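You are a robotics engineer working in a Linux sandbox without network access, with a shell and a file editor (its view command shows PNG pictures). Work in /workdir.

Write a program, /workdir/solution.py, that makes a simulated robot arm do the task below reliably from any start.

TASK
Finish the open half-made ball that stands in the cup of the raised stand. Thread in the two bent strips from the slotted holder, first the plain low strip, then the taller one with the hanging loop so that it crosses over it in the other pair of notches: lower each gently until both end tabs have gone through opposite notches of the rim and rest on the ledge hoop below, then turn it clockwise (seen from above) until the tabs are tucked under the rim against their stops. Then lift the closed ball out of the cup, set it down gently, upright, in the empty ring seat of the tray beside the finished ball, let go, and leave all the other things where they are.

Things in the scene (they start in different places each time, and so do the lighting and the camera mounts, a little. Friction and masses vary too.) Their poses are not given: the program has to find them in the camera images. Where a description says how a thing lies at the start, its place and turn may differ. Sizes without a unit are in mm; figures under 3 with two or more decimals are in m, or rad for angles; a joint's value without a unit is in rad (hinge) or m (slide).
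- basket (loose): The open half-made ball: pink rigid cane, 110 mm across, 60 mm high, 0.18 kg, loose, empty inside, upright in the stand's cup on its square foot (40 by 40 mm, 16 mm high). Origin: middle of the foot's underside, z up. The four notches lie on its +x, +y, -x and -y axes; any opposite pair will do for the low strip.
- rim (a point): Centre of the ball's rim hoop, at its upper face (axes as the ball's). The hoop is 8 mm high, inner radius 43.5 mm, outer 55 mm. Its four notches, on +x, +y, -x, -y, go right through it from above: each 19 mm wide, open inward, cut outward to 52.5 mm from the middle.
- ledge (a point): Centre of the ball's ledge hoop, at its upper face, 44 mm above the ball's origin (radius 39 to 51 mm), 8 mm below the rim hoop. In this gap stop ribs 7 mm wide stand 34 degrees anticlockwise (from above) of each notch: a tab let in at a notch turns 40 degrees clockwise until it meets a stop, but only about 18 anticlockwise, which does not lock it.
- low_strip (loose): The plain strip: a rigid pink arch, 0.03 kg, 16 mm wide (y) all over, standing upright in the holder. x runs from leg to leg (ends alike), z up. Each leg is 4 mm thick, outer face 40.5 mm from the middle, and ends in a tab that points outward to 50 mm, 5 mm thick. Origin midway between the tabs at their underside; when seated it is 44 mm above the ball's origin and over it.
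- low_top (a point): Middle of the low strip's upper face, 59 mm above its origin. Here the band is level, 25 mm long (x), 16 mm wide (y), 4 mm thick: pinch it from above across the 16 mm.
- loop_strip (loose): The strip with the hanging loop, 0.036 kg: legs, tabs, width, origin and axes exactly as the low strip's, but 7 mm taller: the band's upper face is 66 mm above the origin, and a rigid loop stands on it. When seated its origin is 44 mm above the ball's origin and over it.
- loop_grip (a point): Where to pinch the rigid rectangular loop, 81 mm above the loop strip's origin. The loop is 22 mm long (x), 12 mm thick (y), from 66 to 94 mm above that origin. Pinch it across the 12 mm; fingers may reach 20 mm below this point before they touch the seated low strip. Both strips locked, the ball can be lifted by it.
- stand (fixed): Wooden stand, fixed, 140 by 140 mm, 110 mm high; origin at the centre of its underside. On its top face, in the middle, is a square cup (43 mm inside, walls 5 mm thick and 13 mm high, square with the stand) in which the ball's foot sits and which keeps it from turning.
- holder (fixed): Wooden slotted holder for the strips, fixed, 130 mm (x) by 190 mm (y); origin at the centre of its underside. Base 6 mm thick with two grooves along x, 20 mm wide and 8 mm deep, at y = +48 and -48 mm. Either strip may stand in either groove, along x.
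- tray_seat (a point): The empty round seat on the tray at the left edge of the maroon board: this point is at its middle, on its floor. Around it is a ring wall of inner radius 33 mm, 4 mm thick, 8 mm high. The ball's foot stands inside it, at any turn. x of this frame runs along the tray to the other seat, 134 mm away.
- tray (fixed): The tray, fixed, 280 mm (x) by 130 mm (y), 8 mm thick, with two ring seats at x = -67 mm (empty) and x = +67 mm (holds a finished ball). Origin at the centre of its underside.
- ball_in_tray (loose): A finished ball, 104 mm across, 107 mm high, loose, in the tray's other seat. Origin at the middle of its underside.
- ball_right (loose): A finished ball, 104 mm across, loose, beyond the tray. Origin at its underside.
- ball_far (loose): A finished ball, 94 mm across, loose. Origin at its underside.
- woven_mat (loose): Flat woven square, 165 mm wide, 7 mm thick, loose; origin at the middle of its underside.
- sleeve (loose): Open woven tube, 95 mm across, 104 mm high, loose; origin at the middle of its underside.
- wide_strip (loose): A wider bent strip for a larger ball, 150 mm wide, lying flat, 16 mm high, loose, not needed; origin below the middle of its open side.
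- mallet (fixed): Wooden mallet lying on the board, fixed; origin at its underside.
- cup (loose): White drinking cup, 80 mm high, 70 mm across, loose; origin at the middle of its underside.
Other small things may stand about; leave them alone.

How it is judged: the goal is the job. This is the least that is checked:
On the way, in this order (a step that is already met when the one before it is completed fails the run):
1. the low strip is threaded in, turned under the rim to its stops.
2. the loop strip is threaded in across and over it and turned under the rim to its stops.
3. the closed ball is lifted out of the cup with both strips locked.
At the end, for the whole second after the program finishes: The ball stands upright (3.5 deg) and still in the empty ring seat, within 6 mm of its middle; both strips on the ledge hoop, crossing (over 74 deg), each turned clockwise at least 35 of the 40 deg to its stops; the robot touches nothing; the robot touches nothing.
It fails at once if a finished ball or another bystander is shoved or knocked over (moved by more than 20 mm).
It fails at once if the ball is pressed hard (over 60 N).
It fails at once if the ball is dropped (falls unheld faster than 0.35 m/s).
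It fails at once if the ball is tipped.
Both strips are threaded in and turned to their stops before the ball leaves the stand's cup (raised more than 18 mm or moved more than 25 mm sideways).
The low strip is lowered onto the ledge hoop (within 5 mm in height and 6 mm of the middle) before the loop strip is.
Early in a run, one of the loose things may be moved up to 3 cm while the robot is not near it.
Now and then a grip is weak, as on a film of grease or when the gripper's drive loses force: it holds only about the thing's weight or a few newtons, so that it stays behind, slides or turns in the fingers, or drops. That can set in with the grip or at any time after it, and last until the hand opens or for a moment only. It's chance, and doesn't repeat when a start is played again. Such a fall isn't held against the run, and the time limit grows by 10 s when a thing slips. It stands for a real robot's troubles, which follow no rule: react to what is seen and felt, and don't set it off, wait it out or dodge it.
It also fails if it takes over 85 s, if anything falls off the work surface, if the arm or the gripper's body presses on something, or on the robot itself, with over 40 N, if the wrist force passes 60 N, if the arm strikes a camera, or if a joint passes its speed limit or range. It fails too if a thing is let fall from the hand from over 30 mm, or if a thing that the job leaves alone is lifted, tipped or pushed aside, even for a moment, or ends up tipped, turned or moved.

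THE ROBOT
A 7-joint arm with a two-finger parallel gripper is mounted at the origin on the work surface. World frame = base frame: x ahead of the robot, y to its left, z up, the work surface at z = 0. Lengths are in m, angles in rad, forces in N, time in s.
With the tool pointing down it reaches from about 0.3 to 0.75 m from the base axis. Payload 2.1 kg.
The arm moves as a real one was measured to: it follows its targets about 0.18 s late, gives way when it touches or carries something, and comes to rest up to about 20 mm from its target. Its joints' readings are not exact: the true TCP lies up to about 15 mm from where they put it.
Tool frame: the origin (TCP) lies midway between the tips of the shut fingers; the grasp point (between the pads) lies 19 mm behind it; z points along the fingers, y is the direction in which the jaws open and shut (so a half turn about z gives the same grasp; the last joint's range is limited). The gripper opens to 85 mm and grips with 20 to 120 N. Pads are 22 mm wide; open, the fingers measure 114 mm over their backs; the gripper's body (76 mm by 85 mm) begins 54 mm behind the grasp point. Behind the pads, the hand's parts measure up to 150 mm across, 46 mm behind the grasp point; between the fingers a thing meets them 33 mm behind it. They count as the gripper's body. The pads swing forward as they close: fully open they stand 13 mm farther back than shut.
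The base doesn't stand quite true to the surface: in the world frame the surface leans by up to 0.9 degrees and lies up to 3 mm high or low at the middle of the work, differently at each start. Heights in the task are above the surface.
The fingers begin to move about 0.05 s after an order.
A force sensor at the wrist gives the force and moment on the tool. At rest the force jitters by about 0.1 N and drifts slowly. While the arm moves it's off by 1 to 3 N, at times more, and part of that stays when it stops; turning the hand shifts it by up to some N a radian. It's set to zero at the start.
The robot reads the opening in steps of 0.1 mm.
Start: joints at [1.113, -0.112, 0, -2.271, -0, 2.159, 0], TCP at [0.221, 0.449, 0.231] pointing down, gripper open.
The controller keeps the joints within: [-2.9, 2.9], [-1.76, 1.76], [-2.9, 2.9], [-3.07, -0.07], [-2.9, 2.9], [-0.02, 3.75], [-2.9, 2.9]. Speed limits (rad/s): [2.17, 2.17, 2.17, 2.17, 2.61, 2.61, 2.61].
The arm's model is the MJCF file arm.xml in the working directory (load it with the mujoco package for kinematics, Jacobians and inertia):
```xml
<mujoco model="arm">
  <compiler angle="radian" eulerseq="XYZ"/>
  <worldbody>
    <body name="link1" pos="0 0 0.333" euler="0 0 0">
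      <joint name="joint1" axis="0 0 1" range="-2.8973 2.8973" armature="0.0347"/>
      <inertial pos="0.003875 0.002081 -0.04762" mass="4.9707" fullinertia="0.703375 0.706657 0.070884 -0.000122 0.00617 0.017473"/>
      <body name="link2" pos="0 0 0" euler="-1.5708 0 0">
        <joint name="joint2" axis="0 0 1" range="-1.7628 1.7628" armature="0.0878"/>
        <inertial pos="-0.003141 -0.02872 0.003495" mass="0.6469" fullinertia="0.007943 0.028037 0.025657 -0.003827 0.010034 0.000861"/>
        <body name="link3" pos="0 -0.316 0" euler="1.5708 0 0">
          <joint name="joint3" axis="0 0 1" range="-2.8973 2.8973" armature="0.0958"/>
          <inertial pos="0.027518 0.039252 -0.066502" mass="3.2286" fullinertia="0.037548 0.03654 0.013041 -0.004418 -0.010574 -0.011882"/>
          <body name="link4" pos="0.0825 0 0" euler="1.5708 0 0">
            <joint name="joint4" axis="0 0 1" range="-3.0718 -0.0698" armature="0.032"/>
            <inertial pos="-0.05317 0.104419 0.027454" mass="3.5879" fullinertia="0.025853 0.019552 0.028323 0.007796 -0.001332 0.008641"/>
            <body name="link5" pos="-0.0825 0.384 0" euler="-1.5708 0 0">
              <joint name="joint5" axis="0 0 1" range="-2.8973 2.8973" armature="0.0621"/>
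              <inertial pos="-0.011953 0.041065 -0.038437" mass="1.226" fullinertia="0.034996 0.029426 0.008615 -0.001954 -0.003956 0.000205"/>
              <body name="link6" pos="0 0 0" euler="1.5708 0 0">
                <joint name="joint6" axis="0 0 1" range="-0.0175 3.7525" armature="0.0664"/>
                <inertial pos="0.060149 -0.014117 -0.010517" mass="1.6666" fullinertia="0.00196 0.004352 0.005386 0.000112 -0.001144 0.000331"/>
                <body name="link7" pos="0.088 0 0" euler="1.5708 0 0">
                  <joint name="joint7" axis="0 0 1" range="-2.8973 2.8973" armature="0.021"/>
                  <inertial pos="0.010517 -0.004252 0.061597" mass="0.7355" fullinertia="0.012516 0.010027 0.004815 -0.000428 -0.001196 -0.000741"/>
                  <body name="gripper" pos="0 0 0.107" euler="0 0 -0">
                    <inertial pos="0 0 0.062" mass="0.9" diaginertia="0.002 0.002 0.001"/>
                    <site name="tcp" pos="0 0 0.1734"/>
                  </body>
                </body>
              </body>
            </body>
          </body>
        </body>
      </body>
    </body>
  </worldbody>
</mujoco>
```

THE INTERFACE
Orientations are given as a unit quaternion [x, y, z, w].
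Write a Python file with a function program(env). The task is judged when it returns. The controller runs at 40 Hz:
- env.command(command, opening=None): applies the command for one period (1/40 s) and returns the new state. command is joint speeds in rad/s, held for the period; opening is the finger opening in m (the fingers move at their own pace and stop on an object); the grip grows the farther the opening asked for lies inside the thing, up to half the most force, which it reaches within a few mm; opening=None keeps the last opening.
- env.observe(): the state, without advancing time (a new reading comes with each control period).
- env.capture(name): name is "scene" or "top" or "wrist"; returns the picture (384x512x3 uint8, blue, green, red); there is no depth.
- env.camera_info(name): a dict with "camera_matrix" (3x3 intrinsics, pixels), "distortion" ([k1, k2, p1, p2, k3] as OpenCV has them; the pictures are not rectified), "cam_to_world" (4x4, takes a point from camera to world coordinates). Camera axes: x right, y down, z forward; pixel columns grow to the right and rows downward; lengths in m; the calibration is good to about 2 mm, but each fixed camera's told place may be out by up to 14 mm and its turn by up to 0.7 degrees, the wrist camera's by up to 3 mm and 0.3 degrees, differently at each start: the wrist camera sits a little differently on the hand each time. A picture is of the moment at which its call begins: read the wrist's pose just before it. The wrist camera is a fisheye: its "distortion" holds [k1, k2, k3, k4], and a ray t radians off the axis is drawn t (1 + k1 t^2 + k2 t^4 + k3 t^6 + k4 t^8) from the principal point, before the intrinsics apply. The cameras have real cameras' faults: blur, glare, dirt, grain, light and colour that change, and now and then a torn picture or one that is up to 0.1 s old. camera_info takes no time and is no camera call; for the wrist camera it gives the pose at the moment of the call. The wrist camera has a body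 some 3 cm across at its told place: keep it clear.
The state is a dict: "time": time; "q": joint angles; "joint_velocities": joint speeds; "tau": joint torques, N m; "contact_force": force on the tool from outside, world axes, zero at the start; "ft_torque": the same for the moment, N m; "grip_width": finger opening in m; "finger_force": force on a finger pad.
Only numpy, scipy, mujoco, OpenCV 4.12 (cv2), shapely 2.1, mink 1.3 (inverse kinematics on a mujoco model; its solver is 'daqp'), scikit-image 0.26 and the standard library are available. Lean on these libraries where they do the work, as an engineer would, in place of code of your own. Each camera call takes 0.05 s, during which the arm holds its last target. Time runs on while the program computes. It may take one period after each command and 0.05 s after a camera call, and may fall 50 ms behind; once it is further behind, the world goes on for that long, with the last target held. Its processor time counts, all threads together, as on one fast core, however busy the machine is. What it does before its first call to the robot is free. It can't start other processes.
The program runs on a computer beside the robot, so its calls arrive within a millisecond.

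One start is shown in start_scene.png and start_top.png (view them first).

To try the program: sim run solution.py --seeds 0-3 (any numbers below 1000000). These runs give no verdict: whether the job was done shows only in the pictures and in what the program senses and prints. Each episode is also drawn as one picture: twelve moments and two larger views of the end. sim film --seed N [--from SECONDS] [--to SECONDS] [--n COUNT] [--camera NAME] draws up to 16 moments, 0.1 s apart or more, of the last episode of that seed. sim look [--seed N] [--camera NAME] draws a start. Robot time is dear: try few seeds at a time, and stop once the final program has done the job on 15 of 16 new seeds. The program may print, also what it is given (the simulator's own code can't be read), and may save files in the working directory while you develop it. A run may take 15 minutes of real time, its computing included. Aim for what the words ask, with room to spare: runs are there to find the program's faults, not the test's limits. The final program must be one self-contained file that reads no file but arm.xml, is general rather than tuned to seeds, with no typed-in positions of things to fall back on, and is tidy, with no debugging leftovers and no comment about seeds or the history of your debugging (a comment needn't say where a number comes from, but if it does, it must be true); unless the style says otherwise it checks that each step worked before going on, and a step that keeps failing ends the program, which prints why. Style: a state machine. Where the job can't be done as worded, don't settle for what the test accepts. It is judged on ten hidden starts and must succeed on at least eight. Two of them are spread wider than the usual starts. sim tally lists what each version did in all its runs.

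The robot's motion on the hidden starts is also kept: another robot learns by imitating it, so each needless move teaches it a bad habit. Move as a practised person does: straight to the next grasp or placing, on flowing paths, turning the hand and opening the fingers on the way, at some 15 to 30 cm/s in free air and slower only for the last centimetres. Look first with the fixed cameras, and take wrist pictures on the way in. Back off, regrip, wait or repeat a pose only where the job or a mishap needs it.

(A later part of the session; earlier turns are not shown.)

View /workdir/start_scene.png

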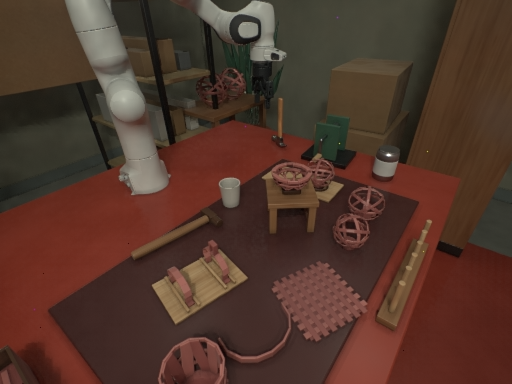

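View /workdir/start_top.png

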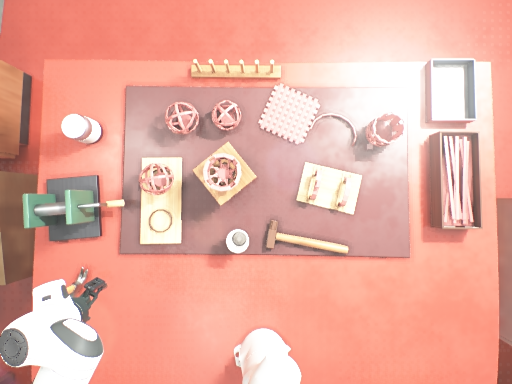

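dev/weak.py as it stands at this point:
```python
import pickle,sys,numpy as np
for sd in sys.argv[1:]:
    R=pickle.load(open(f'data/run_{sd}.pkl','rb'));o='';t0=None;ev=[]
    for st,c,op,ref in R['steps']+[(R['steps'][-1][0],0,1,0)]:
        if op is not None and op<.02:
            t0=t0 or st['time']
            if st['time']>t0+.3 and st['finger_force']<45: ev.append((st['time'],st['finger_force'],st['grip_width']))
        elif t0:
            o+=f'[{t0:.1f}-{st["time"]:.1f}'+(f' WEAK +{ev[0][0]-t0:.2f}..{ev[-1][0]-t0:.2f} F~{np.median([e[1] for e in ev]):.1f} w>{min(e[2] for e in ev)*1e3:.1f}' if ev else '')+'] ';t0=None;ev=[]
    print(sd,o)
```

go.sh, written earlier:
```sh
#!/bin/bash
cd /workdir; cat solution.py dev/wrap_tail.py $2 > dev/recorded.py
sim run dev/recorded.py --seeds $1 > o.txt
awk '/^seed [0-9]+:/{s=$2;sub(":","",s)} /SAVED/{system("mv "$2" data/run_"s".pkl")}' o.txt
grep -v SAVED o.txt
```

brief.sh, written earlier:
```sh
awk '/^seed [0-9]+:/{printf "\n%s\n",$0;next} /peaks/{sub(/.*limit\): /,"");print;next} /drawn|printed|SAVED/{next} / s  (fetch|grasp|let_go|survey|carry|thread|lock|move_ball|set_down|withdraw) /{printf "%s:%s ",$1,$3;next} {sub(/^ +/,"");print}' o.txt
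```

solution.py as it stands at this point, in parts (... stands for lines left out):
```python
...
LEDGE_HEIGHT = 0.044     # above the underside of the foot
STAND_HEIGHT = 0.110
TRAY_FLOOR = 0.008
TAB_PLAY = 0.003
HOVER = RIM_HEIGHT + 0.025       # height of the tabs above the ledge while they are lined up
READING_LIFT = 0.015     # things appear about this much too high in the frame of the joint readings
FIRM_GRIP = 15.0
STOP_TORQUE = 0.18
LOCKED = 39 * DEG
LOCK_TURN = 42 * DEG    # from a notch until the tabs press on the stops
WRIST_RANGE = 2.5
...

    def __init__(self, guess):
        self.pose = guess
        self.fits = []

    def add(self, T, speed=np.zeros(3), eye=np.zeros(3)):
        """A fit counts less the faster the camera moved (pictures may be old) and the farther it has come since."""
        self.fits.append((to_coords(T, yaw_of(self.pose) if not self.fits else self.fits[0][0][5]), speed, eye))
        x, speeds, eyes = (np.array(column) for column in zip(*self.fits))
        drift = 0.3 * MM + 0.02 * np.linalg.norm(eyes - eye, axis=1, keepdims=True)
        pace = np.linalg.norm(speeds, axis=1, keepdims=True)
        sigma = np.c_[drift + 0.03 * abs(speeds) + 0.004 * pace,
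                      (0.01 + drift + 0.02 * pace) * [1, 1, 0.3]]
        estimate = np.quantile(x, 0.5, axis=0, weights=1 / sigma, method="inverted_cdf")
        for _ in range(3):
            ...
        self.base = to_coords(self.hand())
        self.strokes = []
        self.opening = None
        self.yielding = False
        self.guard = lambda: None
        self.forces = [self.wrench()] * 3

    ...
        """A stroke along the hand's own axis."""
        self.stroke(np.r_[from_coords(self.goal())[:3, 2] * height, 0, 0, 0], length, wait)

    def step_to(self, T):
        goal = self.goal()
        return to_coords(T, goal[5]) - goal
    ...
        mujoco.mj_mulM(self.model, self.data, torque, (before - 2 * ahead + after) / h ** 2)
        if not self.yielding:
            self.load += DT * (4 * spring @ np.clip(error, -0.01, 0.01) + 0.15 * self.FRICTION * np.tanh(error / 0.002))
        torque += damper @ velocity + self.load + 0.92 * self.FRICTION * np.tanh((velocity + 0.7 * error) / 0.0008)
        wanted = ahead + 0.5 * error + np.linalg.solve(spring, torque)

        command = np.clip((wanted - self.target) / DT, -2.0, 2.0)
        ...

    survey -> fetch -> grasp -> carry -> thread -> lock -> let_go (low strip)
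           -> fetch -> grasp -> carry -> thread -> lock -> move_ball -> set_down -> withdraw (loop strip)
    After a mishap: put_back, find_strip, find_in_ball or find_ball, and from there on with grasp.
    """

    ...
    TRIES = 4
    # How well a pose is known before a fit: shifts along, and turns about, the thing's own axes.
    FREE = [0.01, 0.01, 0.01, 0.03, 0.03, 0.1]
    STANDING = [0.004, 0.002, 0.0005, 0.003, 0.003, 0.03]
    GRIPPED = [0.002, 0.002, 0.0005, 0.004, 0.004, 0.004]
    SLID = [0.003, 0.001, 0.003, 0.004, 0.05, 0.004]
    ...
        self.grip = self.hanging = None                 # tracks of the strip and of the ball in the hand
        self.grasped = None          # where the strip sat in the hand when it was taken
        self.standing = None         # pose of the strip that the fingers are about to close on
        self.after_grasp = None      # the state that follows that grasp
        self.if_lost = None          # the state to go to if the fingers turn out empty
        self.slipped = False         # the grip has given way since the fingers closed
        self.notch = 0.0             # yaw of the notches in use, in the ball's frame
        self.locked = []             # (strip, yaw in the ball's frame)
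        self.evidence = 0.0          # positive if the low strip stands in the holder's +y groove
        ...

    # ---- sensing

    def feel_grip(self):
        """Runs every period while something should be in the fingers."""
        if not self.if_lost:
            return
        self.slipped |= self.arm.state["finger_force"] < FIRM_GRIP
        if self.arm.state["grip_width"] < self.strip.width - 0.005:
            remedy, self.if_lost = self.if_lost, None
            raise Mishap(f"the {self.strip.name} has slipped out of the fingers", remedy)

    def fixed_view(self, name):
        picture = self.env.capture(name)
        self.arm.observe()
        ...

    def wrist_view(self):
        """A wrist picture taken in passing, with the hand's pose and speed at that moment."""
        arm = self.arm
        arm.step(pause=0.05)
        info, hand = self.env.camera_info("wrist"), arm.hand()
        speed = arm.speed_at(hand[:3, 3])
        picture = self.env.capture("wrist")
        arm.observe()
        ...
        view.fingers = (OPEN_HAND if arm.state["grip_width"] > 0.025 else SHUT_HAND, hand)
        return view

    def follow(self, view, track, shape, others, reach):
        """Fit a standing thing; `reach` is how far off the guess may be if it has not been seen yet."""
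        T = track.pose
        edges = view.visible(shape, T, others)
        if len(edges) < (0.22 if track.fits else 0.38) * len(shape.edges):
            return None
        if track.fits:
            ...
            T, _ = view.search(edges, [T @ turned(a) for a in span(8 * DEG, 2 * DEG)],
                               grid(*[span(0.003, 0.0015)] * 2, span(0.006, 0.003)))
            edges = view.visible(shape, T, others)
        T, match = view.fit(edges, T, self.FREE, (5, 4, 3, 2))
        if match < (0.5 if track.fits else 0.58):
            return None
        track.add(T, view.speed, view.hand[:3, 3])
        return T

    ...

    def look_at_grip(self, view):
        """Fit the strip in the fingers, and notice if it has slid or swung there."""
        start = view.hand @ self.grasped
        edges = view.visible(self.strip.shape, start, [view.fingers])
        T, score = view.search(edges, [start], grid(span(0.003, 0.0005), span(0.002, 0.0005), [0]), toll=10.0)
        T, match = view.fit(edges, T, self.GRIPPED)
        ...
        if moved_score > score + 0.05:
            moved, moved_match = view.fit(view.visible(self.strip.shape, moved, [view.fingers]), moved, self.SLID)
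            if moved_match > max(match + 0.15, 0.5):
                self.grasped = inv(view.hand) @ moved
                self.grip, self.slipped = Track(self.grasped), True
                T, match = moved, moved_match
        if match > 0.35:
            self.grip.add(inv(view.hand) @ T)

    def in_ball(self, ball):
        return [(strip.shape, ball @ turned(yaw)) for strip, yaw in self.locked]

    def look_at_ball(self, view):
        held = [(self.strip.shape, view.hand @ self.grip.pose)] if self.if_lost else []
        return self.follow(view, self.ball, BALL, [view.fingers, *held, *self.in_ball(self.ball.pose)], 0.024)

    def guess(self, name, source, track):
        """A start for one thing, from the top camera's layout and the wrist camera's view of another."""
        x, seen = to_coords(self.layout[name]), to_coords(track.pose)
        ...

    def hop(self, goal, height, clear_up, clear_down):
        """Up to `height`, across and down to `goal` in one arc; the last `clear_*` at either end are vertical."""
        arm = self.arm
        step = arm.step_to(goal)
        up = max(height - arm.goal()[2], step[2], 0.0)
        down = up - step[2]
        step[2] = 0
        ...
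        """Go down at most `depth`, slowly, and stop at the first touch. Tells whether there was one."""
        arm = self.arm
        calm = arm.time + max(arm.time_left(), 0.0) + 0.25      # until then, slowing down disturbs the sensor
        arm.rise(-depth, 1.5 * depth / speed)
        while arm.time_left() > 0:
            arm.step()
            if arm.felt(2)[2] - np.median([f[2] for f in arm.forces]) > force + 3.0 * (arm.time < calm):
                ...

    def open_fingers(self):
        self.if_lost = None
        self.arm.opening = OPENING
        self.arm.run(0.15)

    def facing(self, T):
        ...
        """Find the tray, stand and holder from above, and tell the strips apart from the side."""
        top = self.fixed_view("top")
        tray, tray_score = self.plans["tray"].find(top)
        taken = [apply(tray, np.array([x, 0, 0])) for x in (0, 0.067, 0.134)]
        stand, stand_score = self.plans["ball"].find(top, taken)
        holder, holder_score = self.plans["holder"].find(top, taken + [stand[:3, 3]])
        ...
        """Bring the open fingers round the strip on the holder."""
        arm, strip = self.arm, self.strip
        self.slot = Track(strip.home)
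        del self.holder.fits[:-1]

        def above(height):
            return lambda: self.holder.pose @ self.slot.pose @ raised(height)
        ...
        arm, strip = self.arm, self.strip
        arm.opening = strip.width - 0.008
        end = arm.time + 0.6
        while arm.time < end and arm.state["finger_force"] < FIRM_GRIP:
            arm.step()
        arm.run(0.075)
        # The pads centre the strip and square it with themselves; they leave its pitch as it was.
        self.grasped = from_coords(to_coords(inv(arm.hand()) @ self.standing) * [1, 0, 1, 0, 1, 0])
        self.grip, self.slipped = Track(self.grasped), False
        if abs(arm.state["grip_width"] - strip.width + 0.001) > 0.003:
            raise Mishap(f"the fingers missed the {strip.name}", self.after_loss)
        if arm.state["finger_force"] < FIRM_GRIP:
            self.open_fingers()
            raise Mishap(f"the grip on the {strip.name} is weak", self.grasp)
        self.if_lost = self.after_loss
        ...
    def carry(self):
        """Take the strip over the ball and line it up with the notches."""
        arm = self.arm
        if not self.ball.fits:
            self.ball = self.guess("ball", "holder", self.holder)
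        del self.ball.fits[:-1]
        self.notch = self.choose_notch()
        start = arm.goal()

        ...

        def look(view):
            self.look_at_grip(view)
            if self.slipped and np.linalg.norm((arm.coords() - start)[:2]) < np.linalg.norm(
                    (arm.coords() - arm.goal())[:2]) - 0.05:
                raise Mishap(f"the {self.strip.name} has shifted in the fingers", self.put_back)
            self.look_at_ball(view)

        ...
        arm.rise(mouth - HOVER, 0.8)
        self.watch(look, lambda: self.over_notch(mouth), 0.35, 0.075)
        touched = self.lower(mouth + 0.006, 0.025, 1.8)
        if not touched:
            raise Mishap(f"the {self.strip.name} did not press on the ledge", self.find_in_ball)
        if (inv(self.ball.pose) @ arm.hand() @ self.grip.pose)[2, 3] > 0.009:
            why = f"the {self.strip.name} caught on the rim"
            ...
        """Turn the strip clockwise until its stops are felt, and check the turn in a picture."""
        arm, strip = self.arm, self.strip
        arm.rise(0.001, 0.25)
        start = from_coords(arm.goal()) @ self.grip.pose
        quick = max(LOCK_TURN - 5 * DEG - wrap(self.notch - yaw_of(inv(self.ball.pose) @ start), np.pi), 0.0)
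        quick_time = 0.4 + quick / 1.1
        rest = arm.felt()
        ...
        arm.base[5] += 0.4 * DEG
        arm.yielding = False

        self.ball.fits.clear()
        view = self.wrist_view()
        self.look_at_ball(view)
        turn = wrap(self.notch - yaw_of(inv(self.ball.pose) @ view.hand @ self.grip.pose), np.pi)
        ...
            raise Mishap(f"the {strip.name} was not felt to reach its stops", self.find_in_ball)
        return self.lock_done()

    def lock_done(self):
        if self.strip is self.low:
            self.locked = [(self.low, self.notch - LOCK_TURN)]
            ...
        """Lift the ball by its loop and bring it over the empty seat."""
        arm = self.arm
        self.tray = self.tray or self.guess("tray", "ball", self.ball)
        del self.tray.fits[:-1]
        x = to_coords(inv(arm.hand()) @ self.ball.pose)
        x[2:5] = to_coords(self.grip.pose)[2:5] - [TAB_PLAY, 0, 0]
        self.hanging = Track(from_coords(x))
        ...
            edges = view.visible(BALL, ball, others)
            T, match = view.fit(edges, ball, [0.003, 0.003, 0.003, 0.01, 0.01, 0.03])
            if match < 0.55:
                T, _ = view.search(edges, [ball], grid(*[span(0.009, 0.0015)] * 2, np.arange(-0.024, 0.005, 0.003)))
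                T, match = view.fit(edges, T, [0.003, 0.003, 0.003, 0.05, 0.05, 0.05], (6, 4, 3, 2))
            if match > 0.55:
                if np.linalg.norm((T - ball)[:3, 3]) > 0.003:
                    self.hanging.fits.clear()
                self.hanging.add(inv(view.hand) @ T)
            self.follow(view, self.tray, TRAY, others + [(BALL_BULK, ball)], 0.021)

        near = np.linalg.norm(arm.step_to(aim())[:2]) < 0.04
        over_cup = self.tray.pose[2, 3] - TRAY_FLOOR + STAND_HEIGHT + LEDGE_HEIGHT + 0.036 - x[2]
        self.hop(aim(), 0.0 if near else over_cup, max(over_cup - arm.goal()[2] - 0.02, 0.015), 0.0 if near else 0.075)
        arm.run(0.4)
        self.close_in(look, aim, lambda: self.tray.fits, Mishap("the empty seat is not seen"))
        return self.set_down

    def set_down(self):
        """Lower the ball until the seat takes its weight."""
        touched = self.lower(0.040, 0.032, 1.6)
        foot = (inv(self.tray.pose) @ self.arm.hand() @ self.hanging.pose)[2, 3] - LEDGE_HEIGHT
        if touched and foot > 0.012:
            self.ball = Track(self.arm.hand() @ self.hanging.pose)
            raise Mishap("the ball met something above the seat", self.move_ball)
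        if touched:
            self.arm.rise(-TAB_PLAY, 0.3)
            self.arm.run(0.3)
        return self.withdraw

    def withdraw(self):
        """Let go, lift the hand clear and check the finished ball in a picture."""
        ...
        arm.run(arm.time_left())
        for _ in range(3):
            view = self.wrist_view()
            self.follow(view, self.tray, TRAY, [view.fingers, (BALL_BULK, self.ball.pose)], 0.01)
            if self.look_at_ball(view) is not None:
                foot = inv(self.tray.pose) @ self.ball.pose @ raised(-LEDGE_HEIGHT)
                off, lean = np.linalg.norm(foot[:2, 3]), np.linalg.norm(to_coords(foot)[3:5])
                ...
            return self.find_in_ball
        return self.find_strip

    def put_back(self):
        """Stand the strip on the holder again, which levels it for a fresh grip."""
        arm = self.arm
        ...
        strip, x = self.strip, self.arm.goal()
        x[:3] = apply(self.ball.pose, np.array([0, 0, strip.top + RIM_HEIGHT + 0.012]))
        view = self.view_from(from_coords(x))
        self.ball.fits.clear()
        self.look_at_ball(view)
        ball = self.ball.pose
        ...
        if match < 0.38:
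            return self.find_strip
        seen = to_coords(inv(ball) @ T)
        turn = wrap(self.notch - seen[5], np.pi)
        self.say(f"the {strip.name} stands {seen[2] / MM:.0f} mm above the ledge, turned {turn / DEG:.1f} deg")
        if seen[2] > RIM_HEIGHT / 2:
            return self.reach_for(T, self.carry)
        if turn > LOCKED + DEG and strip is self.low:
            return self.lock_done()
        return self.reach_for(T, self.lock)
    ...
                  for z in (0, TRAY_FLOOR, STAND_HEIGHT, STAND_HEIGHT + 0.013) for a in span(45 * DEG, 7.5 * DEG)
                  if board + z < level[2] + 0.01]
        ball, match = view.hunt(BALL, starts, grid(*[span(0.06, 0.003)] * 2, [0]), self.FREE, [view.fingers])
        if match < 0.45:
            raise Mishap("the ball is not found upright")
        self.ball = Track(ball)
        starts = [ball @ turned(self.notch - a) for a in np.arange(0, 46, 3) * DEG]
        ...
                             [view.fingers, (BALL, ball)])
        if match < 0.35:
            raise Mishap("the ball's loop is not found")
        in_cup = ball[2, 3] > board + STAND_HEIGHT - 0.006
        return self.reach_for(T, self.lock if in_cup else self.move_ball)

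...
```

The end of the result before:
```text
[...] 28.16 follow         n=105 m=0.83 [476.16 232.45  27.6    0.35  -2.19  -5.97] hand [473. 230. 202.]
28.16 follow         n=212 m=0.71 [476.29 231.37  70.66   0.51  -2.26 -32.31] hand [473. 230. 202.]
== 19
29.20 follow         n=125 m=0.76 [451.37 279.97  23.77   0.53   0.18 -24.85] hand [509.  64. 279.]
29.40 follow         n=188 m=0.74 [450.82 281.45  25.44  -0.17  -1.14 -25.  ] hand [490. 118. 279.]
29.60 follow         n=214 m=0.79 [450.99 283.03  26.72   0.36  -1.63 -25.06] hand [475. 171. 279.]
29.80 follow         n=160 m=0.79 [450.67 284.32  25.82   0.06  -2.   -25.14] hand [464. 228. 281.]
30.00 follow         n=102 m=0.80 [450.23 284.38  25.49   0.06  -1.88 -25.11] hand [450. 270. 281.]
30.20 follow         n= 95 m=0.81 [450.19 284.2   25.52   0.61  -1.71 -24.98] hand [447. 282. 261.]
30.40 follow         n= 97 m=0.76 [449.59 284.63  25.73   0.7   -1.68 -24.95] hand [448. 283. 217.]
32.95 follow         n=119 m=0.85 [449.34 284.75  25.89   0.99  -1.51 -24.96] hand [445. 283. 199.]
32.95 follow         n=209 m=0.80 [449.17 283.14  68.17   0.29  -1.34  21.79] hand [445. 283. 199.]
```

```bash
cd /workdir; python - <<'E'
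s=open('solution.py').read()
def rep(a,b):
    global s
    assert s.count(a)==1,(s.count(a),a)
    s=s.replace(a,b)
def between(a,b,new):
    global s
    i=s.index(a);j=s.index(b,i);s=s[:i]+new+s[j:]
# tracks
rep("        self.fits = []\n\n    def add","        self.fits = []\n        self.seen = False\n\n    def add")
rep("        x, speeds, eyes =","        self.seen = True\n        x, speeds, eyes =")
rep("0.3 * MM + 0.02 * np.linalg.norm(eyes","0.4 * MM + 0.025 * np.linalg.norm(eyes")
rep("drift + 0.03 * abs(speeds) + 0.004 * pace,","drift + 0.008 * abs(speeds) + 0.002 * pace,")
rep("(0.01 + drift + 0.02 * pace) * [1, 1, 0.3]]","(0.01 + drift + 0.01 * pace) * [1, 1, 0.3]]")
rep("if len(edges) < (0.22 if track.fits else 0.38) * len(shape.edges):","if len(edges) < (35 if track.fits else 0.38 * len(shape.edges)):")
between("        T, match = view.fit(edges, T, self.FREE, (5, 4, 3, 2))\n        if match < (0.5","        track.add(T, view.speed",'''        T, match = view.fit(edges, T, self.TRACKED if len(track.fits) >= 3 else self.FREE, (5, 4, 3, 2))
        if match < good:
            if len(track.fits) == 1:
                track.fits.clear()
            return None
''')
rep("def follow(self, view, track, shape, others, reach):","def follow(self, view, track, shape, others, reach, good=0.52):")
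rep("    STANDING = [","    TRACKED = [0.004, 0.004, 0.003, 0.008, 0.008, 0.03]\n    STANDING = [")
rep("        del self.holder.fits[:-1]\n","        self.holder.fits.clear()\n")
rep("        del self.ball.fits[:-1]\n","        self.ball.fits.clear()\n")
rep("        del self.tray.fits[:-1]\n","        self.tray.fits.clear()\n")
rep("if not self.ball.fits:\n            self.ball = self.guess","if not self.ball.seen:\n            self.ball = self.guess")
rep('''    def look_at_ball(self, view):
''','''    def look_at_ball(self, view, reach=0.024, good=0.5):
''')
rep("*self.in_ball(self.ball.pose)], 0.024)","*self.in_ball(self.ball.pose)], reach, good)")
# arm
rep('''    def step_to(self, T):''','''    def glide(self, step, length, wait=0.0):
        """Like a stroke, but at an even speed that is reached quickly."""
        count = max(1, round(length / 0.4))
        for k in range(count):
            self.stroke(np.array(step) / count, 1.5 * length / count, wait + k * length / count)

    def step_to(self, T):''')
rep("        self.yielding = False\n        self.guard","        self.payload = 0.0\n        self.yielding = False\n        self.guard")
rep("        torque += damper @ velocity + self.load + 0.92 * self.FRICTION * np.tanh((velocity + 0.7 * error) / 0.0008)\n",
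"        torque += damper @ velocity + self.load + self.payload * J[2]\n        torque += 0.92 * self.FRICTION * np.tanh((velocity + 0.7 * error) / 0.0008)\n")
rep("        arm.rise(-depth, 1.5 * depth / speed)\n","        arm.glide(arm.step_to(from_coords(arm.goal()) @ raised(-depth)), depth / speed)\n")
rep("FIRM_GRIP = 15.0","BALL_WEIGHT = 2.4\nFIRM_GRIP = 40.0")
rep("LOCKED = 39 * DEG","LOCKED = 39.5 * DEG")
# grip sensing
rep("        self.slipped = False         # the grip has given way since the fingers closed\n","        self.shifted = 0             # pictures that showed the strip well away from where it was taken\n        self.turn = 0.0              # how far the strip in work has been turned from its notches\n")
between("    def feel_grip(self):","    def fixed_view",'''    def feel_grip(self):
        """Runs every period; while something should be in the fingers, they must not be shut."""
        if self.if_lost and self.arm.state["grip_width"] < self.strip.width - 0.005:
            remedy, self.if_lost = self.if_lost, None
            raise Mishap(f"the {self.strip.name} has slipped out of the fingers", remedy)

    def grip_is_weak(self):
        return self.arm.state["finger_force"] < FIRM_GRIP

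''')
rep("        start = view.hand @ self.grasped\n","        start = view.hand @ self.grip.pose\n")
between("                self.grasped = inv(view.hand) @ moved\n","    def in_ball",'''                self.grip = Track(inv(view.hand) @ moved)
                T, match = moved, moved_match
        if match > 0.35:
            self.grip.add(inv(view.hand) @ T)
            shift = to_coords(inv(self.grasped) @ self.grip.pose)
            self.shifted += abs(shift[2]) > 0.007 or abs(shift[4]) > 6 * DEG

''')
rep("self.grip, self.slipped = Track(self.grasped), False","self.grip, self.shifted = Track(self.grasped), 0")
rep('''while arm.time < end and arm.state["finger_force"] < FIRM_GRIP:''','while arm.time < end and self.grip_is_weak():')
rep("        arm.run(0.075)\n","        arm.run(0.05)\n")
rep('''        if arm.state["finger_force"] < FIRM_GRIP:
            self.open''','''        if self.grip_is_weak():
            self.open''')
between("            if self.slipped and np.linalg","                raise Mishap(f\"the {self.strip.name} has shifted",'''            come, left = (np.linalg.norm((arm.coords() - x)[:2]) for x in (start, arm.goal()))
            if self.shifted >= 2 and come < left - 0.05:
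''')
between("        if not touched:\n            raise Mishap(f\"the {self.strip.name} did not","    def lock_done",'''        self.turn = 0.0
        if touched and (inv(self.ball.pose) @ arm.hand() @ self.grip.pose)[2, 3] > 0.009:
            why = f"the {self.strip.name} caught on the rim"
            raise Mishap(why, self.put_back if self.mishaps[why] == 1 else self.carry)
        if self.shifted >= 2:
            raise Mishap(f"the {self.strip.name} sits askew in the fingers", self.find_in_ball)
        if not touched:
            raise Mishap(f"the {self.strip.name} slid in the fingers on the ledge", self.regrip)
        return self.lock

    def lock(self):
        """Turn the strip clockwise until its stops are felt, and check the turn in a picture."""
        arm, strip = self.arm, self.strip
        arm.rise(0.001, 0.25)
        start = from_coords(arm.goal()) @ self.grip.pose

        def step_to_turn(angle):
            return arm.step_to(start @ turned(-angle) @ inv(self.grip.pose))

        # The first strip also takes up the ball's play in the cup.
        quick = max(LOCK_TURN - self.turn - (2 if strip is self.low else 4.5) * DEG, 0.0)
        quick_time = 0.4 + quick / 1.1
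        rest = arm.felt()
        arm.yielding = True
        arm.stroke(step_to_turn(quick), quick_time, 0.05)
        arm.glide(step_to_turn(quick + 17 * DEG), 1.6, quick_time - 0.2)
        stopped = False
        while arm.time_left() > 0 and not stopped:
            arm.step()
            stopped = arm.felt(2)[5] - rest[5] > STOP_TORQUE
        arm.halt()
        arm.stroke([0, 0, 0, 0, 0, 0.7 * DEG], 0.15, -0.05)       # takes the strain off the cup
        arm.yielding = False

        self.ball.fits.clear()
        view = self.wrist_view()
        self.look_at_ball(view, 0.009, 0.45)
        self.turn = wrap(self.notch - yaw_of(inv(self.ball.pose) @ view.hand @ self.grip.pose), np.pi)
        self.say(f"turned {self.turn / DEG:.1f} deg")
        if not stopped or self.turn < LOCKED:
            raise Mishap(f"the {strip.name} was not felt to reach its stops", self.find_in_ball)
        return self.lock_done()

''')
rep('''        arm = self.arm
        self.tray = self.tray or''','''        arm = self.arm
        if self.grip_is_weak():
            raise Mishap("the grip is too weak to lift the ball", self.regrip)
        self.tray = self.tray or''')
rep("np.arange(-0.024, 0.005, 0.003)","np.arange(-0.024, 0.010, 0.003)")
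rep("            self.follow(view, self.tray, TRAY, others + [(BALL_BULK, ball)], 0.021)\n","            self.look_at_tray(view, ball)\n")
rep("    def guess(self, name",'''    def look_at_tray(self, view, ball):
        neighbour = self.tray.pose @ pose((SEAT_PITCH, 0, LEDGE_HEIGHT))
        others = [view.fingers, (BALL_BULK, ball), (BALL_BULK, neighbour), *self.in_ball(ball)]
        self.follow(view, self.tray, TRAY, others, 0.021)

    def guess(self, name''')
rep("for x in (0, 0.067, 0.134)]","for x in np.linspace(0, SEAT_PITCH, 3)]")
rep("TAB_PLAY = 0.003\n","SEAT_PITCH = 0.134\nTAB_PLAY = 0.003\n")
between("        self.hop(aim(), 0.0 if near else over_cup","        self.close_in(look, aim, lambda: self.tray.fits",'''        start = from_coords(arm.goal())
        self.hop(aim(), 0.0 if near else over_cup, max(over_cup - start[2, 3] - 0.016, 0.015), 0.0 if near else 0.075)
        arm.payload = BALL_WEIGHT
        end = arm.time + 0.35
        while arm.time < end:
            arm.step()
            if self.grip_is_weak():
                raise Mishap("the grip gave way as the ball was lifted", lambda: self.set_back(start))
''')
rep('''        touched = self.lower(0.040, 0.032, 1.6)
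''','''        touched = self.lower(0.040, 0.030, 1.6)
''')
rep('''        if touched:
            self.arm.rise(-TAB_PLAY, 0.3)
            self.arm.run(0.3)
''','''        if touched:
            self.arm.payload = 0.0
            self.arm.rise(-TAB_PLAY / 2, 0.2)
            self.arm.run(0.2)
''')
rep('''            self.follow(view, self.tray, TRAY, [view.fingers, (BALL_BULK, self.ball.pose)], 0.01)
            if self.look_at_ball(view) is not None:''','''            self.look_at_tray(view, self.ball.pose)
            if self.look_at_ball(view, 0.009, 0.36) is not None:''')
rep("        self.arm.opening = OPENING\n        self.arm.run(0.15)","        self.arm.opening, self.arm.payload = OPENING, 0.0\n        self.arm.run(0.15)")
rep('''    def put_back(self):''','''    def regrip(self):
        """Take a fresh hold of the strip where it rests on the ledge."""
        arm = self.arm
        self.open_fingers()
        self.standing = self.facing(self.ball.pose @ turned(self.notch - min(self.turn, LOCK_TURN - DEG)))
        self.after_grasp = self.move_ball if len(self.locked) == 2 else self.lock
        arm.steer(self.standing @ raised(self.strip.tips))
        arm.run(arm.time_left())
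        return self.grasp

    def set_back(self):
        """Return the ball to where it was lifted from."""
        self.arm.steer(self.lifted_from)
        self.arm.run(self.arm.time_left())
        return self.regrip

    def put_back(self):''')
rep("lambda: self.set_back(start))","self.set_back)")
rep("        start = from_coords(arm.goal())\n        self.hop(aim(), 0.0 if near else over_cup, max(over_cup - start[2, 3] - 0.016, 0.015), 0.0 if near else 0.075)",
"        self.lifted_from = from_coords(arm.goal())\n        self.hop(aim(), 0.0 if near else over_cup, max(over_cup - arm.goal()[2] - 0.016, 0.015), 0.0 if near else 0.075)")
rep("        self.after_grasp = None ","        self.lifted_from = None      # pose of the hand before it lifted the ball\n        self.after_grasp = None ")
rep("        turn = wrap(self.notch - seen[5], np.pi)\n","        self.turn = wrap(self.notch - seen[5], np.pi)\n")
rep("ledge, turned {turn / DEG:.1f} deg","ledge, turned {self.turn / DEG:.1f} deg")
rep("        if turn > LOCKED + DEG and","        if self.turn > LOCKED and")
rep('''        if match < 0.45:
            raise Mishap("the ball is not found upright")''','''        if match < 0.36:
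            raise Mishap("the ball is not found upright")''')
rep("        in_cup = ball[2, 3]","        self.turn = wrap(self.notch - yaw_of(inv(ball) @ T), np.pi)\n        in_cup = ball[2, 3]")
rep("    After a mishap: put_back, find_strip, find_in_ball or find_ball, and from there on with grasp.","    After a mishap: regrip, set_back, put_back, find_strip, find_in_ball or find_ball; all lead back to grasp.")
open('solution.py','w').write(s)
E
dev/go.sh 0,11,14,19,20-23 >/dev/null; sh dev/brief.sh; python dev/weak.py 0 11 14 19 20 21 22 23
```

```text

seed 0: ran (27.12 s, 0.54 s of it while the program computed)
{'wrist_N': 5.31, 'joint_speed': 0.46}
0.0:survey 0.2:fetch 4.5:grasp 4.7:carry 6.6:thread 8.1:lock 10.0 s  turned 42.9 deg
10.0:let_go 10.1:fetch 13.1:grasp 13.4:carry 15.9:thread 17.0 s  mishap: the loop strip caught on the rim
17.0:carry 17.8:thread 19.2:lock 20.8 s  turned 42.6 deg
20.8:move_ball 23.1:set_down 24.4:withdraw 25.4 s  the ball is 2.5 mm from the seat's middle and leans 1.3 deg
25.4 s  done

seed 11: ran (24.7 s, 0.4 s of it while the program computed)
{'wrist_N': 4.97, 'joint_speed': 0.5}
0.0:survey 0.1:fetch 4.3:grasp 4.6:carry 6.3:thread 7.9:lock 9.7 s  turned 42.7 deg
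9.7:let_go 9.9:fetch 12.8:grasp 13.1:carry 15.4:thread 17.0:lock 18.5 s  turned 41.4 deg
18.5:move_ball 20.8:set_down 22.1:withdraw 23.1 s  the ball is 1.3 mm from the seat's middle and leans 0.2 deg
23.1 s  done

seed 14: ran (30.37 s, 0.49 s of it while the program computed)
{'wrist_N': 4.46, 'joint_speed': 0.64}
0.0:survey 0.2:fetch 4.7:grasp 5.0:carry 7.2:thread 8.8:lock 10.7 s  turned 43.2 deg
10.7:let_go 10.8:fetch 13.6:grasp 13.9:carry 16.2:thread 17.9:lock 20.8 s  turned 54.2 deg
20.8 s  mishap: the loop strip was not felt to reach its stops
20.8 s  find_in_ball (loop strip)
22.2 s  the loop strip stands 0 mm above the ledge, turned 40.7 deg
23.1:grasp 23.4:lock 24.1 s  turned 42.6 deg
24.1:move_ball 26.5:set_down 27.7:withdraw 28.8 s  the ball is 2.1 mm from the seat's middle and leans 0.3 deg
28.8 s  done

seed 19: ran (24.45 s, 0.15 s of it while the program computed)
{'wrist_N': 6.54, 'joint_speed': 0.66}
0.0:survey 0.1:fetch 4.7:grasp 5.0:carry 6.8:thread 8.3:lock 10.2 s  turned 42.9 deg
10.2:let_go 10.4:fetch 12.7:grasp 13.0:carry 15.1:thread 16.7:lock 18.3 s  turned 42.2 deg
18.3:move_ball 20.6:set_down 22.1:withdraw 23.1 s  the ball is 1.2 mm from the seat's middle and leans 0.1 deg
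23.1 s  done

seed 20: ran (24.52 s, 0.14 s of it while the program computed)
{'wrist_N': 4.72, 'joint_speed': 0.48}
0.0:survey 0.2:fetch 4.4:grasp 4.7:carry 6.3:thread 8.2:lock 10.0 s  turned 42.9 deg
10.0:let_go 10.2:fetch 12.9:grasp 13.2:carry 15.6:thread 17.2:lock 18.8 s  turned 42.3 deg
18.8:move_ball 20.9:set_down 22.2:withdraw 23.2 s  the ball is 2.2 mm from the seat's middle and leans 0.5 deg
23.2 s  done

seed 21: ran (25.95 s, 0.05 s of it while the program computed)
{'wrist_N': 4.38, 'joint_speed': 0.48}
0.0:survey 0.1:fetch 5.0:grasp 5.2:carry 7.8:thread 9.4:lock 11.3 s  turned 43.1 deg
11.3:let_go 11.5:fetch 14.5:grasp 14.8:carry 17.2:thread 18.8:lock 20.4 s  turned 42.8 deg
20.4:move_ball 22.4:set_down 23.6:withdraw 24.6 s  the ball is 1.1 mm from the seat's middle and leans 0.5 deg
24.6 s  done

seed 22: ran (24.11 s, 0.43 s of it while the program computed)
{'wrist_N': 4.41, 'joint_speed': 0.56}
0.0:survey 0.2:fetch 4.0:grasp 4.3:carry 6.1:thread 7.6:lock 9.5 s  turned 43.0 deg
9.5:let_go 9.6:fetch 12.4:grasp 12.7:carry 14.9:thread 16.6:lock 18.1 s  turned 41.6 deg
18.1:move_ball 20.2:set_down 21.5:withdraw 22.5 s  the ball is 1.2 mm from the seat's middle and leans 0.1 deg
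22.5 s  done

seed 23: ran (29.28 s, 0.13 s of it while the program computed)
{'wrist_N': 5.33, 'joint_speed': 0.45}
0.0:survey 0.2:fetch 4.3:grasp 4.6:carry 6.4:thread 8.2:lock 10.1 s  turned 43.0 deg
10.1:let_go 10.3:fetch 13.2:grasp 13.5:carry 15.7:thread 17.6:lock 20.4 s  turned 54.3 deg
20.4 s  mishap: the loop strip was not felt to reach its stops
20.4 s  find_in_ball (loop strip)
21.9 s  the loop strip stands 0 mm above the ledge, turned 42.0 deg
22.8:grasp 23.1:lock 23.7 s  turned 42.9 deg
23.7:move_ball 25.7:set_down 27.0:withdraw 28.0 s  the ball is 1.9 mm from the seat's middle and leans 0.8 deg
28.0 s  done
8 run
0 [4.5-10.0] [13.1-24.4 WEAK +1.30..1.47 F~3.9 w>11.5] 
11 [4.3-9.7] [12.8-22.1] 
14 [4.7-10.7] [13.6-20.8 WEAK +0.47..7.12 F~5.1 w>11.4] [23.1-27.8] 
19 [4.7-10.2] [12.7-22.1] 
20 [4.5-10.1 WEAK +1.85..3.73 F~16.7 w>15.4] [12.9-22.2] 
21 [5.0-11.4] [14.5-23.6 WEAK +0.47..3.73 F~4.2 w>11.6] 
22 [4.1-9.5] [12.4-21.5] 
23 [4.3-10.1 WEAK +0.75..3.90 F~13.8 w>14.8] [13.2-20.4 WEAK +0.48..7.20 F~7.1 w>11.4] [22.8-27.0]
```

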